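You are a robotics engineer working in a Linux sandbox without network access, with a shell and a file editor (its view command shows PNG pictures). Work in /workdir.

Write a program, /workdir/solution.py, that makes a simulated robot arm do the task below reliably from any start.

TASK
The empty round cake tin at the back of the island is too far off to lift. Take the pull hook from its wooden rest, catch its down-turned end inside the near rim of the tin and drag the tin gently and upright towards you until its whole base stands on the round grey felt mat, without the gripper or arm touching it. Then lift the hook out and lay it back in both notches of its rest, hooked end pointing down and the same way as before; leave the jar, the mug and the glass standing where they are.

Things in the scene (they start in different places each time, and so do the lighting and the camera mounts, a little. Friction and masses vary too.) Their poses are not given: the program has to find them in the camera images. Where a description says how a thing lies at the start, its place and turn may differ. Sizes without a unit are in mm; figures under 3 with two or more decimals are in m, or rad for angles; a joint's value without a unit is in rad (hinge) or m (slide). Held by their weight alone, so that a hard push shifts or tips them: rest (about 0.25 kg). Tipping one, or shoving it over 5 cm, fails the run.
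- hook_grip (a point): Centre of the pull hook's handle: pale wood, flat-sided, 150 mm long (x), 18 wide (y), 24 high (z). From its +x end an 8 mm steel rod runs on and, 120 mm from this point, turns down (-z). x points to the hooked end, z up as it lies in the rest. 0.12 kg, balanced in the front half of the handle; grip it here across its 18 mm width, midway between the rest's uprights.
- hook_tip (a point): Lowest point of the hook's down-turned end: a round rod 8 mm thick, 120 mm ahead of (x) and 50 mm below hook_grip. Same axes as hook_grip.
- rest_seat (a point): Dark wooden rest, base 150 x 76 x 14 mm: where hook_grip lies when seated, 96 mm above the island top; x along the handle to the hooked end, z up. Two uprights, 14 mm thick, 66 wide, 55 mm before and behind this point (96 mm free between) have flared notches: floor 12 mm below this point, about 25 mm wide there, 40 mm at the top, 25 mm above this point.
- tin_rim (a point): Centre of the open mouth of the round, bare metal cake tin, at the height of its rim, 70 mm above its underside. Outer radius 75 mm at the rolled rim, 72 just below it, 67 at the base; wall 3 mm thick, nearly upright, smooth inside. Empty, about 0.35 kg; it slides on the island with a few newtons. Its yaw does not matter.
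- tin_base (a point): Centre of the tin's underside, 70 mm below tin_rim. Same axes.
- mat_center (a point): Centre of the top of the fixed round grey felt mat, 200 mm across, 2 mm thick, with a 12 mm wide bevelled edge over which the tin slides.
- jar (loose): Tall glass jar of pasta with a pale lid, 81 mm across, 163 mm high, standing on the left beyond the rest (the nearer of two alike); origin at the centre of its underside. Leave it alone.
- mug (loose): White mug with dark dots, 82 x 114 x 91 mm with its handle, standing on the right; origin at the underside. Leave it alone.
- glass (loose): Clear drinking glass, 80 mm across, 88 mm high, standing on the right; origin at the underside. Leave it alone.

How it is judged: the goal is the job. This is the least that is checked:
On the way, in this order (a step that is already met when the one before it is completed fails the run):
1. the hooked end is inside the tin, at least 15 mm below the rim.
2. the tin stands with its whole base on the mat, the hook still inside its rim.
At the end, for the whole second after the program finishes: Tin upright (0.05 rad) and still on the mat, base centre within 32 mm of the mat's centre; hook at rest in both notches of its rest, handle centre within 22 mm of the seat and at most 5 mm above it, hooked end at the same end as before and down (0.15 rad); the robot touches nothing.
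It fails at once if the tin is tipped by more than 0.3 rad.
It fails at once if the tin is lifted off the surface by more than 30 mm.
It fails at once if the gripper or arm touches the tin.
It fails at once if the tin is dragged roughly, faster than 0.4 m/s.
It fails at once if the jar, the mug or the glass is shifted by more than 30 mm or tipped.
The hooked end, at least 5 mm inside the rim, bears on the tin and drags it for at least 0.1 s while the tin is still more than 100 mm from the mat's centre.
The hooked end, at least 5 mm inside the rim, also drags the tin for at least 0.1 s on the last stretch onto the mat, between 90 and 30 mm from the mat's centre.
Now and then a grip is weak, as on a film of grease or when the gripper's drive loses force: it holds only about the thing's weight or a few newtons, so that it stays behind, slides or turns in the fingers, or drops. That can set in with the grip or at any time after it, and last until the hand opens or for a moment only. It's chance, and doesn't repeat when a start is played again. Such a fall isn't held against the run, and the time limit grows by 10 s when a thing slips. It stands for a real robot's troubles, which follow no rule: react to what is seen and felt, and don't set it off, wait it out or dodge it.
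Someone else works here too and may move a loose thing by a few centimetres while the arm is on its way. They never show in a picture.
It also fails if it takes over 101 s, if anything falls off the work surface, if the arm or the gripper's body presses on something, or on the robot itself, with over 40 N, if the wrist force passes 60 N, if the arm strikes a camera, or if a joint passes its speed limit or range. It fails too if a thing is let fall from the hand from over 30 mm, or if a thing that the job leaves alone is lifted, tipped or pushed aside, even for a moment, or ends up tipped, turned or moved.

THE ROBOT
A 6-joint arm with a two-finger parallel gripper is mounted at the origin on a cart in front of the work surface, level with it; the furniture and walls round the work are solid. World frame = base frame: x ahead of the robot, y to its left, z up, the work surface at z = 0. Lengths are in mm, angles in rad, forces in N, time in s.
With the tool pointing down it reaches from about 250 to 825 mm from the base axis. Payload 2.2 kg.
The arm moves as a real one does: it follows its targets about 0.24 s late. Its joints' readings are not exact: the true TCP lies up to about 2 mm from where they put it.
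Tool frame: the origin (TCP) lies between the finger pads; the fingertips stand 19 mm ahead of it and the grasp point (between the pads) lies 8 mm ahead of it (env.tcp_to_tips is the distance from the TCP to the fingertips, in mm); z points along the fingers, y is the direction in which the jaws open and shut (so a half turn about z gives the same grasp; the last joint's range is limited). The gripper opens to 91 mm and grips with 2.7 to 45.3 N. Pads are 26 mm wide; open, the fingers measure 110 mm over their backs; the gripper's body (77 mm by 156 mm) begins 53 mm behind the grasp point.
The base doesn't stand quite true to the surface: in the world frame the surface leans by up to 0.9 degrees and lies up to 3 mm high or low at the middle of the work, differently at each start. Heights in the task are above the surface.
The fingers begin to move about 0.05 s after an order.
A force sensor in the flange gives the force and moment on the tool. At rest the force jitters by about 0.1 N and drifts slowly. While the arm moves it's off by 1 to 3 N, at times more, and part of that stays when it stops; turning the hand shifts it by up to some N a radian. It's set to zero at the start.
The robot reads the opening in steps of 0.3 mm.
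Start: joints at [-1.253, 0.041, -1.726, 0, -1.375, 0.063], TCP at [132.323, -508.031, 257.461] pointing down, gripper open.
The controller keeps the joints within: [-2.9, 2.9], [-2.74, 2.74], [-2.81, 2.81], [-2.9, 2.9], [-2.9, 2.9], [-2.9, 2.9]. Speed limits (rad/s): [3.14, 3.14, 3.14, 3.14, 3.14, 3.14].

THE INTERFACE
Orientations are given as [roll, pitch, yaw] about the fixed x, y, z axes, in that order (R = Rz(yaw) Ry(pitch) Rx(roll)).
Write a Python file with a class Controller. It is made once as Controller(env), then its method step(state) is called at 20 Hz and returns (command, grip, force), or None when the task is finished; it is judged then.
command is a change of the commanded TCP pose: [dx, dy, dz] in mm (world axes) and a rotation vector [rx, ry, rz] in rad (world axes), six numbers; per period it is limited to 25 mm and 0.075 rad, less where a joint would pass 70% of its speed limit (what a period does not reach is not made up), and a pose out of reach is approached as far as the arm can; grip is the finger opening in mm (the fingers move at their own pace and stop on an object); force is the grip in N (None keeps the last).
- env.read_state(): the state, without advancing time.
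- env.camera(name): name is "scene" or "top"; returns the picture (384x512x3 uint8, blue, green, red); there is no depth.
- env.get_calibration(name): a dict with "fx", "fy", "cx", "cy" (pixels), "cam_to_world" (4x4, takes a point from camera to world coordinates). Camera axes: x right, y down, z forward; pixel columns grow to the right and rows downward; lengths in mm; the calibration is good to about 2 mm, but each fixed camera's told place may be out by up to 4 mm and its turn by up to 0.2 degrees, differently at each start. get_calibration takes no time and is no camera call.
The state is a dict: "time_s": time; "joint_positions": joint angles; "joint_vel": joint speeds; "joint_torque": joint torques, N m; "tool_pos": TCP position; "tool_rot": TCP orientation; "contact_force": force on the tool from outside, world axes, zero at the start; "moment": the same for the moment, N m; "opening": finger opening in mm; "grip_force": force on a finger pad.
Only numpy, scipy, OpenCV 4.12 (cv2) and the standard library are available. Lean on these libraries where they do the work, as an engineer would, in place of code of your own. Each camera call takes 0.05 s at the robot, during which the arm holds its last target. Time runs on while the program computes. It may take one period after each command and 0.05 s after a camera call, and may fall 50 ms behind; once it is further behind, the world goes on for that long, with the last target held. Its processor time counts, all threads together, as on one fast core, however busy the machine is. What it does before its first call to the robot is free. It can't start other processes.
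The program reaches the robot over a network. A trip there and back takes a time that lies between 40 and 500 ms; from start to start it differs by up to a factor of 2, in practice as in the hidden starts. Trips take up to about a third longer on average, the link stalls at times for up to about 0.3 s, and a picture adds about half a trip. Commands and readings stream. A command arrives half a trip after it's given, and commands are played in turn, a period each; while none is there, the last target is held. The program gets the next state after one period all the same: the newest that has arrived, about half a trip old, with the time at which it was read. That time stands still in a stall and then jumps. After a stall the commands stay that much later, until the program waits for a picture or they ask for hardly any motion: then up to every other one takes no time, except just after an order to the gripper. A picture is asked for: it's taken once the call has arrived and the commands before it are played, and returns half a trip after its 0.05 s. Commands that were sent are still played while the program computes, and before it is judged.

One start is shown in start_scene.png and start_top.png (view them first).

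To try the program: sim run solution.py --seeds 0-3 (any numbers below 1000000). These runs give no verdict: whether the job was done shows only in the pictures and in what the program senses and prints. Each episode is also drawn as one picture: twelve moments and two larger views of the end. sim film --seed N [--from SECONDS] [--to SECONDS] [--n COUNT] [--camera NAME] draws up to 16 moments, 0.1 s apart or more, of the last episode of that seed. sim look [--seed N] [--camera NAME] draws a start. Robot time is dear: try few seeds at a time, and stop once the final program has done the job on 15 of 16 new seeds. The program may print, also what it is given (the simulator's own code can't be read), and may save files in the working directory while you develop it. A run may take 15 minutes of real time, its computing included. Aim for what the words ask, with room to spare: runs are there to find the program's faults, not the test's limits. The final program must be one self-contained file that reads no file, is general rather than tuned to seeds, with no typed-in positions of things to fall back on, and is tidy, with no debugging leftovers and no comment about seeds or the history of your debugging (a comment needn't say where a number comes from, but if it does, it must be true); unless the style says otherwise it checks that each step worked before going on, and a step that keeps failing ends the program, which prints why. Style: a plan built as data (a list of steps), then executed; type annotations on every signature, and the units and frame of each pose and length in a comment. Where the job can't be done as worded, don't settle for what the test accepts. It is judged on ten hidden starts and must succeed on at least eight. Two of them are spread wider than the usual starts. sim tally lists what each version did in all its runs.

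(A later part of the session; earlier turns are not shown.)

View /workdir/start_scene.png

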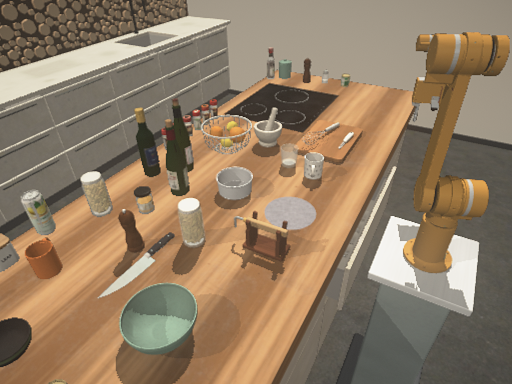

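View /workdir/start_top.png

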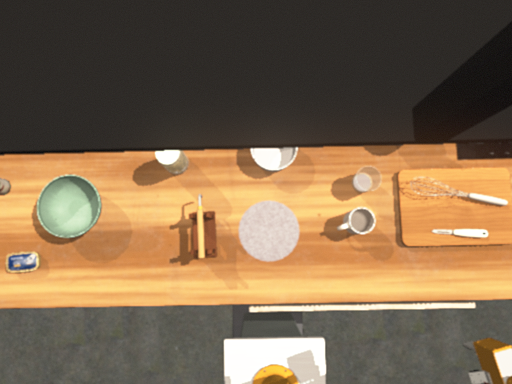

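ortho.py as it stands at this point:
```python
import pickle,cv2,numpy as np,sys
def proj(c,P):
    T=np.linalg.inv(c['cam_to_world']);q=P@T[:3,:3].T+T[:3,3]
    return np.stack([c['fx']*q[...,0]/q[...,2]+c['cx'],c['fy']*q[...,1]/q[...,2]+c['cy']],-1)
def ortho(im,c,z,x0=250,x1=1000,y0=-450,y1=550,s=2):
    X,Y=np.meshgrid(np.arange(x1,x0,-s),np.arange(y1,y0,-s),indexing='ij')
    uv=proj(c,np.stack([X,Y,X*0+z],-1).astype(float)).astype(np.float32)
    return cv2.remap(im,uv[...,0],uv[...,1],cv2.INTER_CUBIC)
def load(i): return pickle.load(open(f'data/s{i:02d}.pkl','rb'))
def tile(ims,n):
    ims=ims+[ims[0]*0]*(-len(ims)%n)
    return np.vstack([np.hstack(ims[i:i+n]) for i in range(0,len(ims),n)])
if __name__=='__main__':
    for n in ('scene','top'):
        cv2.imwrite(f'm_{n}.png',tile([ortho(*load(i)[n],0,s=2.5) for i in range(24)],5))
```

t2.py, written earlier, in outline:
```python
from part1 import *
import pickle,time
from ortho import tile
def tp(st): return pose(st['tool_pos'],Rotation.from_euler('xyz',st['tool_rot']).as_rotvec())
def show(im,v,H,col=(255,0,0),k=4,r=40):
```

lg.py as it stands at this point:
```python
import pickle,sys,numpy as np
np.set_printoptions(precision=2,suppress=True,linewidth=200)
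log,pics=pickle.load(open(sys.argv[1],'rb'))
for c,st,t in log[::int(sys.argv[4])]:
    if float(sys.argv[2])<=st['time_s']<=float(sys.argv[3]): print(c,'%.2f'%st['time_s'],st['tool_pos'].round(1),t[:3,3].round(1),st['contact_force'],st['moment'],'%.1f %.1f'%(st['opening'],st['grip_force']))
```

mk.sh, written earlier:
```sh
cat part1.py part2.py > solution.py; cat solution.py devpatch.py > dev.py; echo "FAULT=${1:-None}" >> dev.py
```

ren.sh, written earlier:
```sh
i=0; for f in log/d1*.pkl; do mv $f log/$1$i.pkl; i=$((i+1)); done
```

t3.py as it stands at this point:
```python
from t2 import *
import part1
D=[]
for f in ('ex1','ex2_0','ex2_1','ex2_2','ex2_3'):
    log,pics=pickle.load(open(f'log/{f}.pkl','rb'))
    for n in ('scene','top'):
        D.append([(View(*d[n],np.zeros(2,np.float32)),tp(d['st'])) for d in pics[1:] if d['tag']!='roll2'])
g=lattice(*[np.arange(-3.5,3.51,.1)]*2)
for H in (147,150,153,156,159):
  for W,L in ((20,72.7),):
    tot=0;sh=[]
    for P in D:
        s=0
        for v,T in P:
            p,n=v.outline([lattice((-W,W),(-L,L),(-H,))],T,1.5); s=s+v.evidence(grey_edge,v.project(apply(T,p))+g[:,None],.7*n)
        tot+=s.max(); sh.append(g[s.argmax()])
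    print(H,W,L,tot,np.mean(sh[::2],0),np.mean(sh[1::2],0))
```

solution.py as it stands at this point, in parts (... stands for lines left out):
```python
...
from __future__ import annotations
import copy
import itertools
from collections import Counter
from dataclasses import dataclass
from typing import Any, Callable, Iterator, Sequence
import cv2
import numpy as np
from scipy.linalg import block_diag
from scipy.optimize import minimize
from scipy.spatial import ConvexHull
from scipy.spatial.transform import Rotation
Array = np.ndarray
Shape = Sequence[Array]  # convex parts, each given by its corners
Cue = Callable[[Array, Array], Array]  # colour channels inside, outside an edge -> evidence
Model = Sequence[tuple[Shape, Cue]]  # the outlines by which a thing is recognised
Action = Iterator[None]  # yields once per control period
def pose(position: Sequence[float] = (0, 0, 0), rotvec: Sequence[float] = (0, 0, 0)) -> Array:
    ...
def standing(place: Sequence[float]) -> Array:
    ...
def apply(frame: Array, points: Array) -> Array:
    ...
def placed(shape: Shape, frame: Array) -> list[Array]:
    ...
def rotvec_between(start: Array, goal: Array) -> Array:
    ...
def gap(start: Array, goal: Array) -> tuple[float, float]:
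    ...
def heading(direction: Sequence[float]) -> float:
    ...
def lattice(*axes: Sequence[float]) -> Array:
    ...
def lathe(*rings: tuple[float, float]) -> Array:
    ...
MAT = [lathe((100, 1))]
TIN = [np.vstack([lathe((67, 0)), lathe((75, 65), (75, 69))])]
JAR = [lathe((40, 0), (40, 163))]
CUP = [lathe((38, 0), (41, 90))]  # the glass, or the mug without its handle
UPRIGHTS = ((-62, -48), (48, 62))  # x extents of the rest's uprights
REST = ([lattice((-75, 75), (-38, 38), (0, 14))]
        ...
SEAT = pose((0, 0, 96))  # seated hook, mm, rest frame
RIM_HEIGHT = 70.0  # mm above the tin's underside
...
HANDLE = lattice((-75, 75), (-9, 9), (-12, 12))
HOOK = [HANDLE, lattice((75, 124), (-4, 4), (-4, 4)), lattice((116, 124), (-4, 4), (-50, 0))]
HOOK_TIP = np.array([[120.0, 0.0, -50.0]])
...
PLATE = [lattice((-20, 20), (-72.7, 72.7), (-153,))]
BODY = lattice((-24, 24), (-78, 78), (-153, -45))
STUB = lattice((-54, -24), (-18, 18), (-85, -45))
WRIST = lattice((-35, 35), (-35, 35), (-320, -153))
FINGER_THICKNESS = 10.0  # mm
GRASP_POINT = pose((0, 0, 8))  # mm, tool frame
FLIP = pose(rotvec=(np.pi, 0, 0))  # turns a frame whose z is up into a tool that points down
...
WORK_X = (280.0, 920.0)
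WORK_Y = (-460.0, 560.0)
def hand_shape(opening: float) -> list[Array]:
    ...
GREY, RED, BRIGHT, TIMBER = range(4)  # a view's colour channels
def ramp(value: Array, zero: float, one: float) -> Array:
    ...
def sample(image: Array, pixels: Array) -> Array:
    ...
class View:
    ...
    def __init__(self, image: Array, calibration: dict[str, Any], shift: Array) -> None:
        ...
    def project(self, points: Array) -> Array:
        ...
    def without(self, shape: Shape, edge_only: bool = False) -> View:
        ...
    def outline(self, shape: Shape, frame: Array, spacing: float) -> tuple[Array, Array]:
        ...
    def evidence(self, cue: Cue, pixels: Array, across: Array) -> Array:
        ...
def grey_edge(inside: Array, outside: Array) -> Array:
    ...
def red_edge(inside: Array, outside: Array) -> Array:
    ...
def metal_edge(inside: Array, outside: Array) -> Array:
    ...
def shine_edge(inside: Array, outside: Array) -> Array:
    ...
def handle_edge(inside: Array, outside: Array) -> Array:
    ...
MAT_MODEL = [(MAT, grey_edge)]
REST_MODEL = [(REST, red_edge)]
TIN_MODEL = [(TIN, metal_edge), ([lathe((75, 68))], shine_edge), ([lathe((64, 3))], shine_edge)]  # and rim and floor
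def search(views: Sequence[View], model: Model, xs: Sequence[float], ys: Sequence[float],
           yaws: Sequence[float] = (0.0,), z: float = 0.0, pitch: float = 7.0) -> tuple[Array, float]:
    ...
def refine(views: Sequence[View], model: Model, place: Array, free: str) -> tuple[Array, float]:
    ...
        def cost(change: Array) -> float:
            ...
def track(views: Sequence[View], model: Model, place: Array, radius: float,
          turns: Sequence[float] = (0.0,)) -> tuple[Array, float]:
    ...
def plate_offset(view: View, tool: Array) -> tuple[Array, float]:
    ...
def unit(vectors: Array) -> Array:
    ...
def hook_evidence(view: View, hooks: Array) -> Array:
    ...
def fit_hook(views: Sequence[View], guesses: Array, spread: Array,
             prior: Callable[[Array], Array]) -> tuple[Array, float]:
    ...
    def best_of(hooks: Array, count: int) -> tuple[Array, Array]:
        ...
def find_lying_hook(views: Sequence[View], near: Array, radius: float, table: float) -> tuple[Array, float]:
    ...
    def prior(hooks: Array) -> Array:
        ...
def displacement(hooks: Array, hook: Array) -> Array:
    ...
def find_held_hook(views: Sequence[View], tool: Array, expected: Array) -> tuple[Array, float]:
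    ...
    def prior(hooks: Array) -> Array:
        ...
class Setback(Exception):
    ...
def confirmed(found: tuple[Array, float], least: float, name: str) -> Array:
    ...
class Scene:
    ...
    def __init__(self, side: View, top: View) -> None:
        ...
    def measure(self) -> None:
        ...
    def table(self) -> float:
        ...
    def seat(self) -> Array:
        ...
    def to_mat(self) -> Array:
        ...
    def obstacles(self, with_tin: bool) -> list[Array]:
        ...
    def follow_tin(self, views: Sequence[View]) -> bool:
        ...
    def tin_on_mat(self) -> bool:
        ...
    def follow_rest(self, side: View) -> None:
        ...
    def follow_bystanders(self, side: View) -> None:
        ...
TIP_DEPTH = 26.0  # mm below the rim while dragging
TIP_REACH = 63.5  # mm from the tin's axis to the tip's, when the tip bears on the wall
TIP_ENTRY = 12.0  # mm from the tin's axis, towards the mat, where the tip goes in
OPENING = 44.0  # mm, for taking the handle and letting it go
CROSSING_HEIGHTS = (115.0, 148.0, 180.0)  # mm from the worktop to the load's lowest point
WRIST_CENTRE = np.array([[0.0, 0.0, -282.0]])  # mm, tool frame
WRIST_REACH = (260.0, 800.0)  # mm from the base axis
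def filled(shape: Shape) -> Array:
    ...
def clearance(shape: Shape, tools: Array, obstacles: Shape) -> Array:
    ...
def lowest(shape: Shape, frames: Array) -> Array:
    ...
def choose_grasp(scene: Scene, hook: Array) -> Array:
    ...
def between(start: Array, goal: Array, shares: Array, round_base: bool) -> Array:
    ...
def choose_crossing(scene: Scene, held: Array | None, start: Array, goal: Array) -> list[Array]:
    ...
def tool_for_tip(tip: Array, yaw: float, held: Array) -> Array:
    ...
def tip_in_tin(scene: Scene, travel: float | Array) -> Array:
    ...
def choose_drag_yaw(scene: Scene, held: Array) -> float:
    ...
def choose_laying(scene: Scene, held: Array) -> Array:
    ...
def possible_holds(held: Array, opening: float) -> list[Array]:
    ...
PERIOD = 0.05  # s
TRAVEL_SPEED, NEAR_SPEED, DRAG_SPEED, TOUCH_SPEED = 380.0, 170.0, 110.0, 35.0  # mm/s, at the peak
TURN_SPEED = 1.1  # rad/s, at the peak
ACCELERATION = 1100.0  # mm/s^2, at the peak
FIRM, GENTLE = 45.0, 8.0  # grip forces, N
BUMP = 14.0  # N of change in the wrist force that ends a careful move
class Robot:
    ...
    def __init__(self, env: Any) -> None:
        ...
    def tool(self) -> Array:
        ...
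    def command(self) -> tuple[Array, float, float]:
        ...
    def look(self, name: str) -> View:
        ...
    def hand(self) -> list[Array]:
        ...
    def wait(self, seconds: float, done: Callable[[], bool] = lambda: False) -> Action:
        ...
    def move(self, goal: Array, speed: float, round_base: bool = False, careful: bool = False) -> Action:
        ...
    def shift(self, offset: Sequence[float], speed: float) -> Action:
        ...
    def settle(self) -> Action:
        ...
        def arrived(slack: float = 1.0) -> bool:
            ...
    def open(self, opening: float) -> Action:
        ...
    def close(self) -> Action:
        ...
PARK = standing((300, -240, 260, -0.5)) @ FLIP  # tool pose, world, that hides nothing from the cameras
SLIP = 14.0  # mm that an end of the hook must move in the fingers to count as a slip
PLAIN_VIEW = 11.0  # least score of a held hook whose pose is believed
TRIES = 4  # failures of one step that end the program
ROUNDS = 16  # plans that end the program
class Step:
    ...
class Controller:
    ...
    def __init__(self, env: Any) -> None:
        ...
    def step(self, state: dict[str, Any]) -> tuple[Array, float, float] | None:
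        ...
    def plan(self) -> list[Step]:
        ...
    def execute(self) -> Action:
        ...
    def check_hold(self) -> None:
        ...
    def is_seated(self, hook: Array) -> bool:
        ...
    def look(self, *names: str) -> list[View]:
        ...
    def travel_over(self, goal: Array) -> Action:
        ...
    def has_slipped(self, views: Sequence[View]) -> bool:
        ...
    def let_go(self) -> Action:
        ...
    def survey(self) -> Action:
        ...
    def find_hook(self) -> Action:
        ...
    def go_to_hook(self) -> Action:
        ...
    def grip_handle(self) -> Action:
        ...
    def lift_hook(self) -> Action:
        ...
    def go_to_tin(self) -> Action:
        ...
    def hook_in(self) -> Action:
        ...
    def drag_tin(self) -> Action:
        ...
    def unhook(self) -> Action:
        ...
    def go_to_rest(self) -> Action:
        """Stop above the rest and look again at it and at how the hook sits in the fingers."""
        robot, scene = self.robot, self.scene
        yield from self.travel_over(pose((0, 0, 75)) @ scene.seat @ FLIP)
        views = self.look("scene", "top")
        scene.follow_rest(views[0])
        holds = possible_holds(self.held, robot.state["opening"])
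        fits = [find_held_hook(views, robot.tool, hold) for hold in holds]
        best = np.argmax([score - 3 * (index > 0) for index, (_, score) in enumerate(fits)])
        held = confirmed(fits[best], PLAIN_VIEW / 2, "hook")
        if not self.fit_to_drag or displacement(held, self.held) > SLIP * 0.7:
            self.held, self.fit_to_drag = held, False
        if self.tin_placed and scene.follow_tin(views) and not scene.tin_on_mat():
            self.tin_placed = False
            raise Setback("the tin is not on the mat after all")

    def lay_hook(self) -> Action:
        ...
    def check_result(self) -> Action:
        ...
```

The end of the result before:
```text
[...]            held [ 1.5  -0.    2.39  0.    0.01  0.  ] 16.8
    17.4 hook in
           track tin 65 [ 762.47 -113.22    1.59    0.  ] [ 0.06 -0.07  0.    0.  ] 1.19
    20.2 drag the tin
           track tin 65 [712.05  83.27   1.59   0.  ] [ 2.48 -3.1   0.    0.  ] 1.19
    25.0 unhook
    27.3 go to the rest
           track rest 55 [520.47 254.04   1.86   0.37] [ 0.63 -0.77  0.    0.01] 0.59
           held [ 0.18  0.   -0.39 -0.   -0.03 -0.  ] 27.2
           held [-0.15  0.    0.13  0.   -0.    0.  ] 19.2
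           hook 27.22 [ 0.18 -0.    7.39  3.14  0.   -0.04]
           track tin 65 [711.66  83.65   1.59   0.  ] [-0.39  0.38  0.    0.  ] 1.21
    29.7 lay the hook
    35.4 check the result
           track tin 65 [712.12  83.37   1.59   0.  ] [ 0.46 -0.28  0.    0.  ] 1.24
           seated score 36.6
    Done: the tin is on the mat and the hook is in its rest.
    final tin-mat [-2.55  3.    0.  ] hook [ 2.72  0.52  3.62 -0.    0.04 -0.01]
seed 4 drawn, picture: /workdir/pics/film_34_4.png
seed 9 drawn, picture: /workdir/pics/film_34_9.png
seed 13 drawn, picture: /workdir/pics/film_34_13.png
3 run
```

```bash
cd /workdir; python3 - <<'E'
s=open('part2.py').read()
a='''        holds = possible_holds(self.held, robot.state["opening"])
'''
assert a in s
s=s.replace(a,'''        holds = [self.held] if self.fit_to_drag else possible_holds(self.held, robot.state["opening"])
''').replace("score - 3 * (index > 0)","score - 4 * (index > 0)")
open('part2.py','w').write(s)
E
F='grep -v -e "track rest" -e "plate" -e "  mat " -e "  rest "'
sh mk.sh "('go to the tin',30,3,30)"; sim run dev.py --seeds 2 | eval $F; sh ren.sh c
sh mk.sh "('drag the tin',45,3,30)"; sim run dev.py --seeds 5 | eval $F; sh ren.sh e
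sh mk.sh "('go to the rest',18,3,30)"; sim run dev.py --seeds 10 | eval $F; sh ren.sh f
sh mk.sh "('go to the tin',20,0.6,2)"; sim run dev.py --seeds 12 | eval $F; sh ren.sh g
```

```text
seed 2: ran (74.98 s, 6.42 s of it while the program computed)
  peaks (forces smoothed over 0.04 s; joint_speed as a share of its limit): {'wrist_N': 1.8, 'joint_speed': 0.3}; upsets: ['tin was moved 19 mm at 16.1 s']
  printed:
    0.0 survey
           tin 1.0 [788.  20.   0.   0.]
           hook 53.74 [477.84 270.65  90.88   0.     0.     0.05]
    1.5 go to the hook
           hook 52.59 [478.37 265.59 100.13   0.     0.     0.05]
    5.9 grip the handle
    9.9 lift the hook
           held [-0.5   0.   -0.34 -0.   -0.02  0.  ] 34.8
    11.0 go to the tin
       FAULT 13.425
           track tin 65 [795.47   6.14   2.16   0.  ] [ 0.02 -0.9   0.    0.  ] 1.36
           held [ 69.15   0.   -25.97  -0.     0.44   0.  ] 0.2
    14.7 hook in
    16.1 s, 'hook in' failed: the hook fell out of the fingers.
    16.1 find the hook
           track tin 65 [812.98  -3.32   2.16   0.  ] [17.51 -9.46  0.    0.  ] 1.42
           hook 36.36 [637.39  39.42  17.24  -1.43  -0.14   0.24]
    19.4 go to the hook
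    23.8 grip the handle
    27.6 lift the hook
           held [-2.93  0.03 -0.    0.    0.   -0.01] 19.0
    28.7 go to the rest
           held [-6.16  5.78 -0.   -0.   -0.   -0.04] 15.0
           held [-6.28  1.02  3.81 -0.    0.03 -0.01] 18.2
           held [-6.04  1.19 -4.44 -0.   -0.05 -0.01] 19.1
           held [-6.26 -1.55 -5.8   0.   -0.03  0.01] 18.4
           held [-6.21 -1.28  4.79  0.    0.02  0.01] 28.1
           held [-2.76 -6.16 -0.    0.   -0.    0.05] 44.1
           hook 44.07 [-2.61  0.   16.3  -1.57  0.04  0.04]
    32.8 lay the hook
    40.5 check the result
           seated score 45.5
    44.0 go to the hook
    46.3 grip the handle
    49.4 lift the hook
           held [-0.57 -0.    0.7   0.    0.    0.  ] 34.3
    50.4 go to the tin
           track tin 65 [812.68  -3.56   2.16   0.  ] [-0.31 -0.24  0.    0.  ] 1.42
           held [ 1.03  0.    2.07 -0.   -0.   -0.  ] 15.4
    54.8 hook in
           track tin 65 [812.59  -3.63   2.16   0.  ] [-0.09 -0.08  0.    0.  ] 1.33
    57.5 drag the tin
           track tin 65 [ 615.56 -120.94    2.16    0.  ] [ 4.66 -5.5   0.    0.  ] 1.78
    62.3 unhook
    64.3 go to the rest
           held [-2.23 -0.   -1.08 -0.   -0.   -0.  ] 33.0
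           hook 32.98 [-2.23  0.    8.08  3.14  0.   -0.01]
           track tin 65 [ 615.11 -121.64    2.16    0.  ] [-0.45 -0.7   0.    0.  ] 1.27
    67.2 lay the hook
    71.7 check the result
           track tin 65 [ 615.01 -121.59    2.16    0.  ] [-0.1   0.04  0.    0.  ] 1.27
           seated score 44.9
    final tin-mat [-4.11  6.15  0.  ] hook [-0.27  0.51 -0.33  0.   -0.   -0.02]
seed 2 drawn, picture: /workdir/pics/film_35_2.png
1 run
seed 5: ran (86.51 s, 7.88 s of it while the program computed)
  peaks (forces smoothed over 0.04 s; joint_speed as a share of its limit): {'wrist_N': 7.87, 'joint_speed': 0.31}
  printed:
    0.0 survey
           tin 1.0 [712. -70.   0.   0.]
           hook 38.77 [446.84 257.31 100.67   0.     0.     0.14]
    1.7 go to the hook
           hook 42.58 [443.38 256.07 102.61   0.     0.     0.14]
    6.0 grip the handle
    10.3 lift the hook
           held [-0.57 -0.   -5.66 -0.    0.09 -0.  ] 27.3
    14.7 s, 'lift the hook' failed: the hook slipped in the fingers.
    14.7 find the hook
           track tin 65 [709.78 -74.21   2.68   0.  ] [ 0.35 -0.85  0.    0.  ] 2.25
           hook 42.76 [444.35 257.37 103.76   0.02   0.02   0.13]
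    17.8 go to the hook
    22.7 grip the handle
    25.9 lift the hook
           held [-0.33  0.   -9.26 -0.    0.05 -0.  ] 28.4
    30.3 s, 'lift the hook' failed: the hook slipped in the fingers.
    30.3 find the hook
           track tin 65 [709.8  -74.11   2.68   0.  ] [0.01 0.1  0.   0.  ] 2.25
           hook 42.49 [446.34 258.94 103.2    0.05   0.03   0.12]
    33.4 go to the hook
    38.5 grip the handle
    41.7 lift the hook
           held [-0.28  0.   -4.04 -0.   -0.04  0.  ] 29.5
    42.7 go to the tin
           track tin 65 [709.52 -73.56   2.68   0.  ] [-0.28  0.55  0.    0.  ] 1.35
           held [ 0.08 -0.   -2.16 -0.   -0.01  0.  ] 16.2
    46.4 hook in
           track tin 65 [709.37 -73.36   2.68   0.  ] [-0.15  0.21  0.    0.  ] 1.11
    48.6 drag the tin
       FAULT 51.2333
    53.2 s, 'drag the tin' failed: the hook fell out of the fingers.
    53.2 find the hook
           track tin 65 [638.28 -10.52   2.68   0.  ] [ 89.46 -75.99   0.     0.  ] 2.35
           hook 41.83 [475.09  55.21  42.36  -0.03  -0.32  -0.29]
    56.7 go to the hook
    61.1 grip the handle
    64.8 lift the hook
           held [-0.06 -0.   -0.26 -0.   -0.01 -0.  ] 25.7
    65.8 go to the tin
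           track tin 65 [640.36 -12.89   2.68   0.  ] [ 2.08 -2.37  0.    0.  ] 1.1
           held [ 1.03  0.   -0.43  0.    0.02  0.  ] 17.5
    69.2 hook in
           track tin 65 [638.59 -11.61   2.68   0.  ] [-1.77  1.28  0.    0.  ] 0.88
    71.4 drag the tin
           track tin 65 [553.01  66.85   2.68   0.  ] [4.2  1.37 0.   0.  ] 1.66
    74.8 unhook
    76.7 go to the rest
           held [ 1.23  0.   -1.28 -0.   -0.03 -0.  ] 27.9
           hook 27.86 [ 1.23  0.    8.28  3.14  0.   -0.04]
           track tin 65 [552.89  67.06   2.68   0.  ] [-0.13  0.21  0.    0.  ] 1.07
    78.7 lay the hook
    83.2 check the result
           track tin 65 [552.86  67.12   2.68   0.  ] [-0.03  0.06  0.    0.  ] 1.3
           seated score 41.4
    final tin-mat [-4.04 -1.64  0.  ] hook [-1.18  0.13 -2.89 -0.   -0.03  0.01]
seed 5 drawn, picture: /workdir/pics/film_36_5.png
1 run
seed 10: ran (61.77 s, 4.92 s of it while the program computed)
  peaks (forces smoothed over 0.04 s; joint_speed as a share of its limit): {'wrist_N': 1.66, 'joint_speed': 0.31}
  printed:
    0.0 survey
           tin 1.0 [733. -77.   0.   0.]
           hook 45.57 [443.17 217.56  98.79   0.     0.     0.27]
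    1.7 go to the hook
           hook 44.43 [444.77 216.44 101.13   0.     0.     0.27]
    6.3 grip the handle
    11.1 lift the hook
           held [-1.91 -0.    2.24 -0.    0.01 -0.  ] 31.9
    12.2 go to the tin
           track tin 65 [733.07 -73.87   3.51   0.  ] [-0.1   0.04  0.    0.  ] 1.44
           held [-1.79  0.   -0.17 -0.    0.01  0.  ] 13.7
    16.4 hook in
           track tin 65 [733.19 -73.88   3.51   0.  ] [ 0.12 -0.01  0.    0.  ] 1.3
    18.8 drag the tin
           track tin 65 [532.66 -68.21   3.51   0.  ] [-1.95 -0.61  0.    0.  ] 2.25
    23.7 unhook
    25.9 go to the rest
       FAULT 26.775
           held [ 28.28  -0.   -47.41   0.     1.54   0.  ] -7.0
           hook -6.97 [28.28  0.   54.41  2.25  0.    2.19]
    28.4 s, 'go to the rest' failed: the hook is not clearly seen (score -6.97).
    28.4 go to the rest
    29.9 s, 'go to the rest' failed: the hook fell out of the fingers.
    29.9 find the hook
           track tin 65 [531.96 -68.11   3.51   0.  ] [-0.7  0.1  0.   0. ] 2.25
           hook 55.51 [416.82  43.96  15.4   -1.55  -0.24   0.26]
    33.0 go to the hook
    37.6 grip the handle
    41.7 lift the hook
           held [ 0.66  1.03  0.    0.   -0.   -0.02] 38.8
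    42.9 go to the rest
           held [ 0.7   2.73 -0.    0.    0.   -0.01] 39.5
           held [-2.46  1.08  4.04  0.   -0.01  0.  ] 23.3
           held [ 0.34  0.78 -2.89  0.   -0.03 -0.01] 22.0
           held [-2.5  -0.66 -2.47  0.   -0.01  0.  ] 17.6
           held [-2.29 -1.05  3.91 -0.   -0.01 -0.  ] 15.8
           held [-2.29 -4.27  0.    0.   -0.   -0.01] 11.5
           hook 39.53 [ 8.78  0.   15.63  1.57  0.01 -0.01]
           track tin 65 [531.37 -68.2    3.51   0.  ] [-0.59 -0.08  0.    0.  ] 1.58
    47.2 lay the hook
    55.4 check the result
           track tin 65 [531.24 -68.13   3.51   0.  ] [-0.13  0.07  0.    0.  ] 1.63
           seated score 39.5
    final tin-mat [3.37 0.53 0.  ] hook [-1.6  -3.44  2.22  0.    0.02 -0.01]
seed 10 drawn, picture: /workdir/pics/film_37_10.png
1 run
seed 12: ran (38.36 s, 2.6 s of it while the program computed)
  peaks (forces smoothed over 0.04 s; joint_speed as a share of its limit): {'wrist_N': 2.04, 'joint_speed': 0.29}
  printed:
    0.0 survey
           tin 0.98 [ 747. -153.    0.    0.]
           hook 47.79 [375.56 248.87  99.72   0.     0.    -0.42]
    1.8 go to the hook
           hook 49.5 [378.37 244.66  97.12   0.     0.    -0.41]
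    6.2 grip the handle
    11.5 lift the hook
           held [-7.4  -0.   -0.35  0.   -0.07 -0.  ] 18.2
    12.7 go to the tin
       FAULT 15.0917
           track tin 65 [ 745.39 -147.74    4.35    0.  ] [0.04 0.24 0.   0.  ] 1.39
           held [-3.01  0.    0.52  0.   -0.01 -0.  ] 16.6
    17.3 hook in
           track tin 65 [ 745.5  -148.69    4.35    0.  ] [ 0.11 -0.95  0.    0.  ] 1.11
    19.6 drag the tin
           track tin 65 [629.2   28.38   4.35   0.  ] [-0.19 -2.09  0.    0.  ] 1.56
    24.7 unhook
    27.0 go to the rest
           held [-0.36 -0.    0.63  0.    0.02 -0.  ] 13.2
           hook 13.18 [-0.36  0.    6.37  3.14  0.    0.03]
           track tin 65 [629.25  28.25   4.35   0.  ] [ 0.05 -0.13  0.    0.  ] 1.72
    29.2 lay the hook
    34.3 check the result
           track tin 65 [629.15  28.35   4.35   0.  ] [-0.1   0.11  0.    0.  ] 1.7
           seated score 42.8
    final tin-mat [0.24 2.12 0.  ] hook [-2.3  -2.82 -3.    0.   -0.04  0.01]
seed 12 drawn, picture: /workdir/pics/film_38_12.png
1 run
```

View /workdir/pics/film_37_10.png

```bash
cd /workdir; cat > pv2.py <<'E'
from ortho import *
from solution import *
from t2 import tp
ims=[]
for a in sys.argv[1:]:
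  f,steps=a.split(':')
  log,pics=pickle.load(open(f'log/{f}.pkl','rb'))
  for c,n,im,cal,st,sh in pics:
    if not any(x in c for x in steps.split(',')): continue
    v=View(im,cal,sh);T=tp(st);H=T@pose((0,0,9))@FLIP
    u,w=v.project(apply(H,np.array([[25.,0,0]]))[0]).astype(int);r=36;k=5
    o=cv2.resize(im[w-r:w+r,u-r:u+r],None,fx=k,fy=k,interpolation=cv2.INTER_NEAREST)
    for q in v.project(apply(H,v.outline(HOOK,H,3)[0])): cv2.circle(o,tuple(((q-[u-r,w-r]+.5)*k).astype(int).tolist()),1,(255,0,0),-1)
    cv2.putText(o,f+c+' %.0f'%st['time_s'],(5,20),0,.6,(0,255,0),2); ims.append(o)
cv2.imwrite('z.png',tile(ims,5))
E
python3 pv2.py e0:lift,rest g0:lift,rest; python3 lg.py log/e0.pkl 9.4 15.5 3;  python3 lg.py log/e0.pkl 25.4 31 4; python3 lg.py log/f0.pkl 47 56 6
```

View /workdir/z.png

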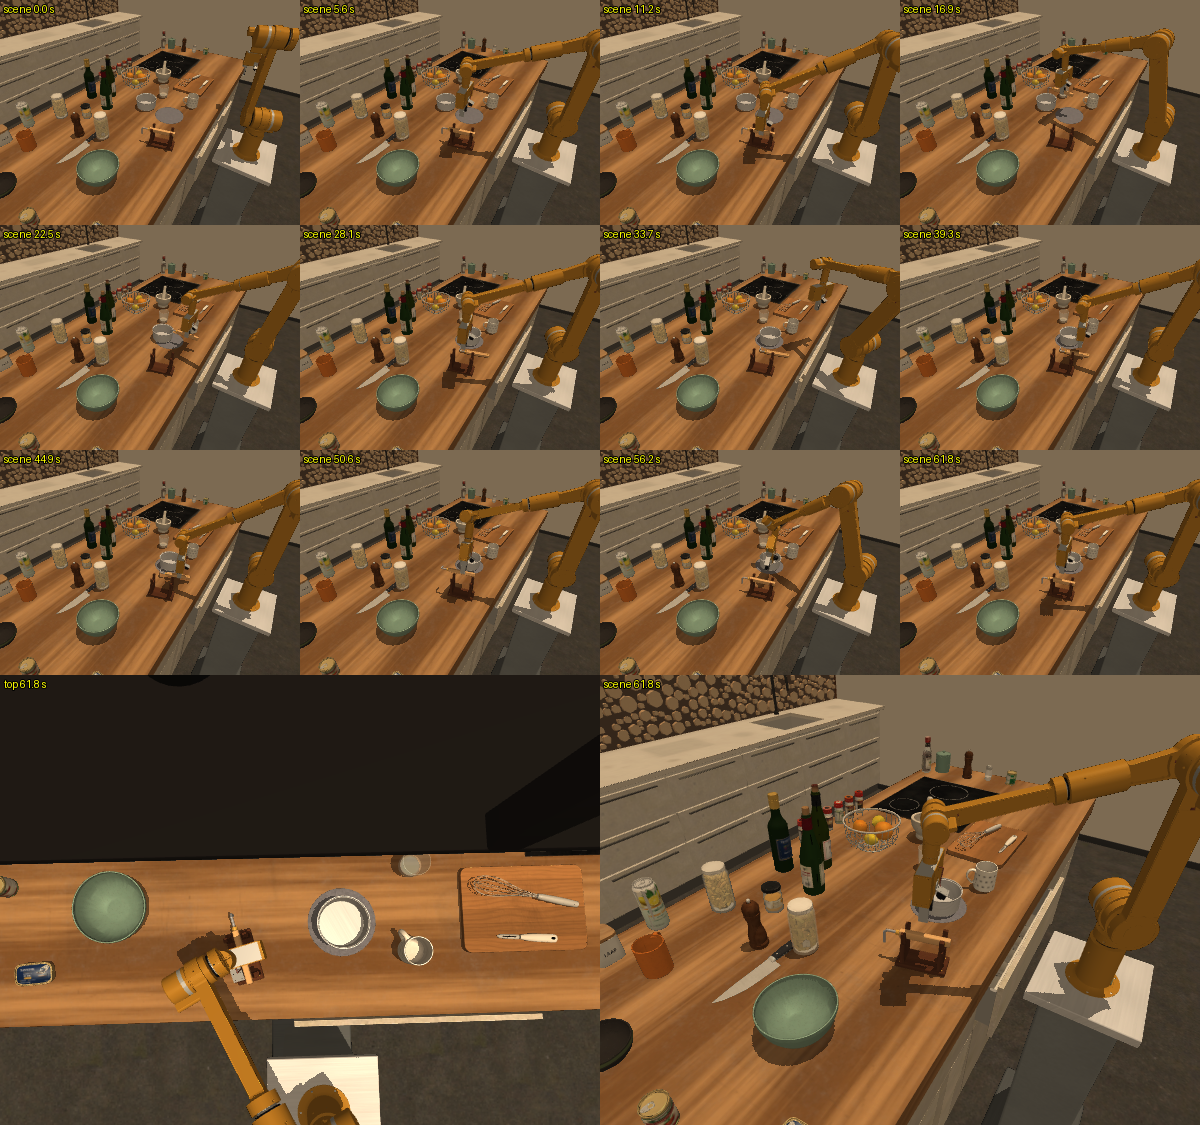

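```text
grip the handle 9.48 [443.5 255.7 110.1] [443.4 256.1 108.8] [-2.9  -5.19  0.44] [-0.29  0.18  0.22] 44.1 0.0
grip the handle 9.62 [443.5 255.7 109.9] [443.4 256.1 108.8] [-2.61 -5.05  0.33] [-0.27  0.16  0.23] 44.1 0.0
grip the handle 9.78 [443.5 255.7 109.8] [443.4 256.1 108.8] [-2.84 -5.09  0.39] [-0.29  0.16  0.22] 43.3 0.0
grip the handle 9.88 [443.5 255.7 109.7] [443.4 256.1 108.8] [-2.74 -4.87  0.48] [-0.28  0.17  0.24] 33.8 0.0
grip the handle 10.08 [443.5 255.7 109.7] [443.4 256.1 108.8] [-2.52 -5.4   0.78] [-0.32  0.18  0.21] 18.0 8.0
grip the handle 10.22 [443.5 255.7 109.7] [443.4 256.1 108.8] [-2.42 -5.4   0.76] [-0.32  0.16  0.21] 18.0 8.0
lift the hook 10.38 [443.5 255.7 109.7] [443.4 256.1 113. ] [-2.31 -5.03  0.86] [-0.29  0.1   0.22] 17.7 44.9
lift the hook 10.53 [443.5 255.7 109.7] [443.4 256.1 126.7] [-2.25 -5.02  0.61] [-0.28  0.11  0.22] 17.7 44.9
lift the hook 10.68 [443.5 255.7 109.7] [443.4 256.1 130.8] [-2.44 -5.06  0.73] [-0.29  0.11  0.22] 17.7 44.9
lift the hook 10.82 [443.5 255.7 109.7] [443.4 256.1 130.8] [-2.52 -5.1   0.73] [-0.29  0.11  0.22] 17.7 44.9
lift the hook 10.98 [439.9 253.3 113.9] [443.4 256.1 130.8] [-3.17 -4.82 -1.41] [-0.3   0.21  0.21] 17.7 44.9
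lift the hook 11.12 [441.3 254.3 123.8] [443.4 256.1 130.8] [-2.3  -4.98 -1.36] [-0.29  0.16  0.23] 17.7 44.9
lift the hook 11.27 [442.7 255.2 129. ] [443.4 256.1 130.8] [-2.52 -4.81 -1.25] [-0.31  0.14  0.23] 17.7 45.0
lift the hook 12.39 [443.5 255.7 131.7] [443.4 256.1 129.6] [-2.74 -5.04 -1.41] [-0.29  0.19  0.22] 17.7 45.0
lift the hook 12.54 [443.5 255.7 131.7] [443.4 256.1 126.3] [-2.69 -4.97 -1.67] [-0.31  0.18  0.22] 17.7 45.0
lift the hook 12.68 [443.5 255.7 131.7] [443.4 256.1 121.6] [-2.8  -4.93 -1.38] [-0.3   0.17  0.22] 18.0 8.0
lift the hook 12.83 [443.5 255.7 131.7] [443.4 256.1 116.4] [-2.76 -4.99 -1.42] [-0.29  0.16  0.23] 18.0 8.0
lift the hook 12.98 [443.5 255.7 131.7] [443.4 256.1 112.1] [-3.   -4.99 -1.25] [-0.31  0.19  0.22] 18.0 8.0
lift the hook 13.13 [445.5 257.  130.2] [443.4 256.1 109.4] [-3.12 -5.01 -1.67] [-0.32  0.18  0.23] 18.0 8.0
lift the hook 13.29 [446.  257.4 124.6] [443.4 256.1 108.8] [-2.97 -4.64 -1.25] [-0.3   0.18  0.23] 18.0 8.0
lift the hook 13.44 [444.6 256.5 117.7] [443.4 256.1 108.8] [-3.19 -5.12  1.44] [-0.27  0.14  0.24] 18.0 8.0
lift the hook 13.59 [444.2 256.2 113.7] [443.4 256.1 108.8] [-5.76 -5.21  8.34] [-0.27  0.25  0.21] 17.7 45.0
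lift the hook 13.74 [443.7 255.8 110.9] [443.4 256.1 108.8] [-2.42 -5.6  -0.09] [-0.3   0.16  0.23] 27.2 0.0
lift the hook 13.89 [443.4 255.6 109.8] [443.4 256.1 108.8] [-2.61 -5.04  0.07] [-0.29  0.15  0.21] 42.0 0.0
lift the hook 14.04 [443.5 255.7 109.7] [443.4 256.1 116.5] [-2.5  -5.1   0.22] [-0.29  0.15  0.22] 43.8 0.0
lift the hook 14.19 [443.5 255.7 109.7] [443.4 256.1 136.5] [-2.62 -5.1   0.21] [-0.28  0.16  0.22] 44.1 0.0
lift the hook 14.33 [443.5 255.7 109.7] [443.4 256.1 161.2] [-2.39 -4.96  0.47] [-0.29  0.15  0.22] 44.1 0.0
lift the hook 14.47 [443.4 255.6 109.7] [443.4 256.1 181.2] [-1.89 -4.74 -0.22] [-0.25  0.1   0.21] 44.1 0.0
lift the hook 14.64 [439.6 253.1 119.5] [443.4 256.1 188.8] [-2.6  -5.37 -0.58] [-0.3   0.19  0.22] 44.1 0.0
find the hook 14.79 [442.2 254.8 143.8] [443.4 256.1 196.1] [-2.61 -5.61 -0.51] [-0.28  0.15  0.22] 44.1 0.0
find the hook 14.93 [443.6 255.7 166.1] [443.4 256.1 203.3] [-2.86 -5.24  0.01] [-0.31  0.17  0.24] 44.1 0.0
find the hook 15.07 [443.9 255.9 181. ] [445.7 248.9 203.9] [-2.55 -4.39  0.18] [-0.31  0.15  0.22] 44.1 0.0
find the hook 15.24 [443.3 255.6 190.5] [451.8 227.8 205.9] [-3.31 -4.96 -0.03] [-0.3   0.16  0.23] 44.1 0.0
find the hook 15.40 [443.6 255.7 199.2] [459.6 193.6 209.2] [-2.48 -5.33 -0.42] [-0.28  0.15  0.22] 44.1 0.0
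grip the handle 25.60 [444.5 257.1 111.6] [444.5 257.4 110.8] [-2.65 -4.86  0.61] [-0.19  0.17  0.22] 18.0 8.0
grip the handle 25.82 [444.6 257.1 111.6] [444.5 257.4 110.8] [-2.73 -4.77  0.73] [-0.24  0.13  0.21] 18.0 8.0
lift the hook 26.01 [444.6 257.1 111.6] [444.5 257.4 119.3] [-2.2  -5.13  0.91] [-0.27  0.15  0.19] 17.7 44.9
lift the hook 26.20 [444.6 257.1 111.6] [444.5 257.4 132.8] [-2.24 -4.9   0.84] [-0.28  0.13  0.21] 17.7 44.9
lift the hook 26.41 [444.6 257.1 111.6] [444.5 257.4 132.8] [-2.33 -4.93  0.89] [-0.28  0.14  0.2 ] 17.7 44.9
lift the hook 26.62 [440.8 254.6 118.5] [444.5 257.4 132.8] [-2.79 -4.97 -1.97] [-0.31  0.17  0.22] 17.7 44.9
lift the hook 26.80 [443.4 256.4 129.4] [444.5 257.4 132.8] [-3.15 -5.16 -1.3 ] [-0.28  0.16  0.22] 17.7 44.9
lift the hook 27.96 [444.5 257.1 133.6] [444.5 257.4 132.2] [-2.66 -5.11 -1.42] [-0.31  0.14  0.22] 17.7 45.0
lift the hook 28.15 [444.5 257.1 133.6] [444.5 257.4 128.2] [-2.71 -5.29 -1.32] [-0.3   0.15  0.23] 17.7 45.0
lift the hook 28.36 [444.5 257.1 133.6] [444.5 257.4 121.8] [-2.67 -5.02 -1.21] [-0.29  0.14  0.23] 18.0 8.0
lift the hook 28.55 [444.5 257.1 133.6] [444.5 257.4 115.3] [-2.84 -5.12 -1.52] [-0.31  0.15  0.23] 18.0 8.0
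lift the hook 28.73 [446.5 258.4 132.3] [444.5 257.4 111.3] [-3.33 -5.33 -1.06] [-0.29  0.17  0.22] 18.0 8.0
lift the hook 28.94 [446.5 258.4 124.4] [444.5 257.4 110.8] [-2.62 -5.27 -1.4 ] [-0.29  0.16  0.23] 18.0 8.0
lift the hook 29.17 [445.4 257.6 116.7] [444.5 257.4 110.8] [-5.4  -5.29  7.43] [-0.2   0.21  0.23] 17.7 45.0
lift the hook 29.35 [444.7 256.9 112.7] [444.5 257.4 110.8] [-3.11 -4.97  0.03] [-0.28  0.17  0.23] 30.6 0.0
lift the hook 29.51 [444.6 256.9 111.8] [444.6 257.4 114.2] [-2.52 -4.81  0.18] [-0.28  0.15  0.23] 43.0 0.0
lift the hook 29.76 [444.7 256.9 111.7] [445.1 257.5 138.4] [-2.79 -5.13  0.25] [-0.3   0.15  0.22] 44.1 0.0
lift the hook 29.96 [444.7 256.9 111.6] [445.7 257.5 170.7] [-2.79 -4.96  0.2 ] [-0.3   0.15  0.24] 44.1 0.0
lift the hook 30.13 [442.  255.1 113.8] [446.1 257.6 189.9] [-2.46 -4.74 -0.59] [-0.28  0.11  0.21] 44.1 0.0
find the hook 30.36 [443.9 256.4 144.4] [446.2 257.6 199.1] [-2.98 -4.51  0.32] [-0.29  0.1   0.21] 44.1 0.0
find the hook 30.52 [445.8 257.7 170.3] [447.1 254.5 203.8] [-2.3  -4.71  0.31] [-0.28  0.12  0.2 ] 44.1 0.0
find the hook 30.76 [445.9 257.8 189.4] [454.2 230.4 206.1] [-2.23 -4.52 -0.32] [-0.26  0.12  0.21] 44.1 0.0
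find the hook 30.93 [445.9 257.9 199.2] [464.1 183.9 210.4] [-2.89 -5.2  -0.29] [-0.3   0.12  0.21] 44.1 0.0
go to the rest 47.15 [444.6 214.3 177.2] [444.8 216.4 175.9] [ 2.45 -3.74 -1.35] [0.11 0.06 0.14] 23.8 45.0
lay the hook 49.50 [444.9 216.1 176.8] [444.6 215.9 178.9] [ 2.21 -4.01 -1.11] [0.09 0.07 0.12] 23.8 45.0
lay the hook 49.78 [444.9 216.1 176.8] [443.9 213.2 183.6] [ 2.09 -3.83 -1.12] [0.08 0.07 0.14] 23.8 45.0
lay the hook 50.04 [444.  218.1 177. ] [442.9 209.  191. ] [ 2.3  -3.66 -1.21] [0.1  0.06 0.14] 23.8 45.0
lay the hook 50.36 [444.6 215.6 181.5] [441.7 204.6 198.7] [ 2.32 -3.62 -1.91] [-0.04 -0.06  0.11] 23.8 45.0
lay the hook 50.70 [441.7 210.2 189.8] [440.8 201.4 204.5] [ 2.09 -2.44 -2.  ] [-0.33 -0.11  0.14] 23.8 45.0
lay the hook 50.97 [440.8 206.8 196.2] [440.4 200.2 206.7] [ 1.34 -2.4  -2.94] [-0.51 -0.18  0.09] 23.8 45.0
lay the hook 51.12 [440.8 204.9 200. ] [440.4 200.2 206.7] [ 1.68 -1.77 -2.62] [-0.6  -0.21  0.07] 23.8 45.0
lay the hook 51.61 [440.8 200.7 206.8] [440.4 200.2 206.7] [ 1.12 -0.57 -2.2 ] [-0.73 -0.24  0.07] 23.8 45.0
lay the hook 51.88 [440.6 200.1 207.6] [440.4 200.2 205.4] [ 1.2  -0.3  -2.22] [-0.71 -0.24  0.05] 23.8 45.0
lay the hook 52.20 [440.5 199.9 207.6] [440.4 200.2 174.8] [ 1.52 -0.28 -2.31] [-0.74 -0.25  0.07] 23.8 45.0
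lay the hook 52.51 [440.4 199.8 205.8] [440.4 200.2 165.5] [ 1.5  -0.27 -2.17] [-0.7  -0.25  0.04] 23.8 45.0
lay the hook 52.77 [443.3 199.9 186.8] [440.4 200.2 142.4] [ 0.82  0.25 -2.77] [-0.74 -0.24  0.06] 23.8 45.0
lay the hook 53.12 [441.6 200.2 169.4] [440.4 200.2 124.9] [ 1.41  0.13 -1.67] [-0.71 -0.23  0.06] 23.8 45.0
lay the hook 53.42 [440.8 199.8 148.1] [440.4 200.2 119.4] [ 0.84 -0.14 -2.43] [-0.73 -0.24  0.06] 23.8 45.0
lay the hook 53.70 [440.5 199.8 130. ] [440.4 200.2 113.5] [ 1.01 -0.25 -3.79] [-0.74 -0.27  0.06] 24.0 8.0
lay the hook 53.98 [440.4 199.7 122.6] [440.4 200.2 113.5] [ 1.17 -0.12 -2.05] [-0.73 -0.24  0.05] 24.0 8.0
lay the hook 54.30 [439.9 199.7 115.1] [440.4 200.2 113.5] [ 1.66  0.07 -2.07] [-0.74 -0.25  0.07] 24.0 8.0
lay the hook 54.60 [439.8 199.7 114.2] [440.4 200.2 113.5] [ 1.14 -0.33 -1.11] [-0.55 -0.23  0.07] 40.7 0.1
lay the hook 54.91 [439.7 199.7 114.1] [447.7 175.7 124.3] [ 1.18 -0.08 -1.22] [-0.56 -0.23  0.04] 44.1 0.1
lay the hook 55.18 [439.9 199.7 113.9] [459.3 136.3 141.7] [ 1.02 -0.26 -1.53] [-0.57 -0.21  0.07] 44.1 0.1
check the result 55.49 [445.8 181.1 121.4] [461.3 129.5 151. ] [ 1.08  0.62 -1.49] [-0.51 -0.22  0.06] 44.1 0.0
check the result 55.81 [458.2 142.4 139.6] [461.3 129.5 191.7] [ 1.05  0.06 -1.27] [-0.52 -0.22  0.05] 44.1 0.0
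```

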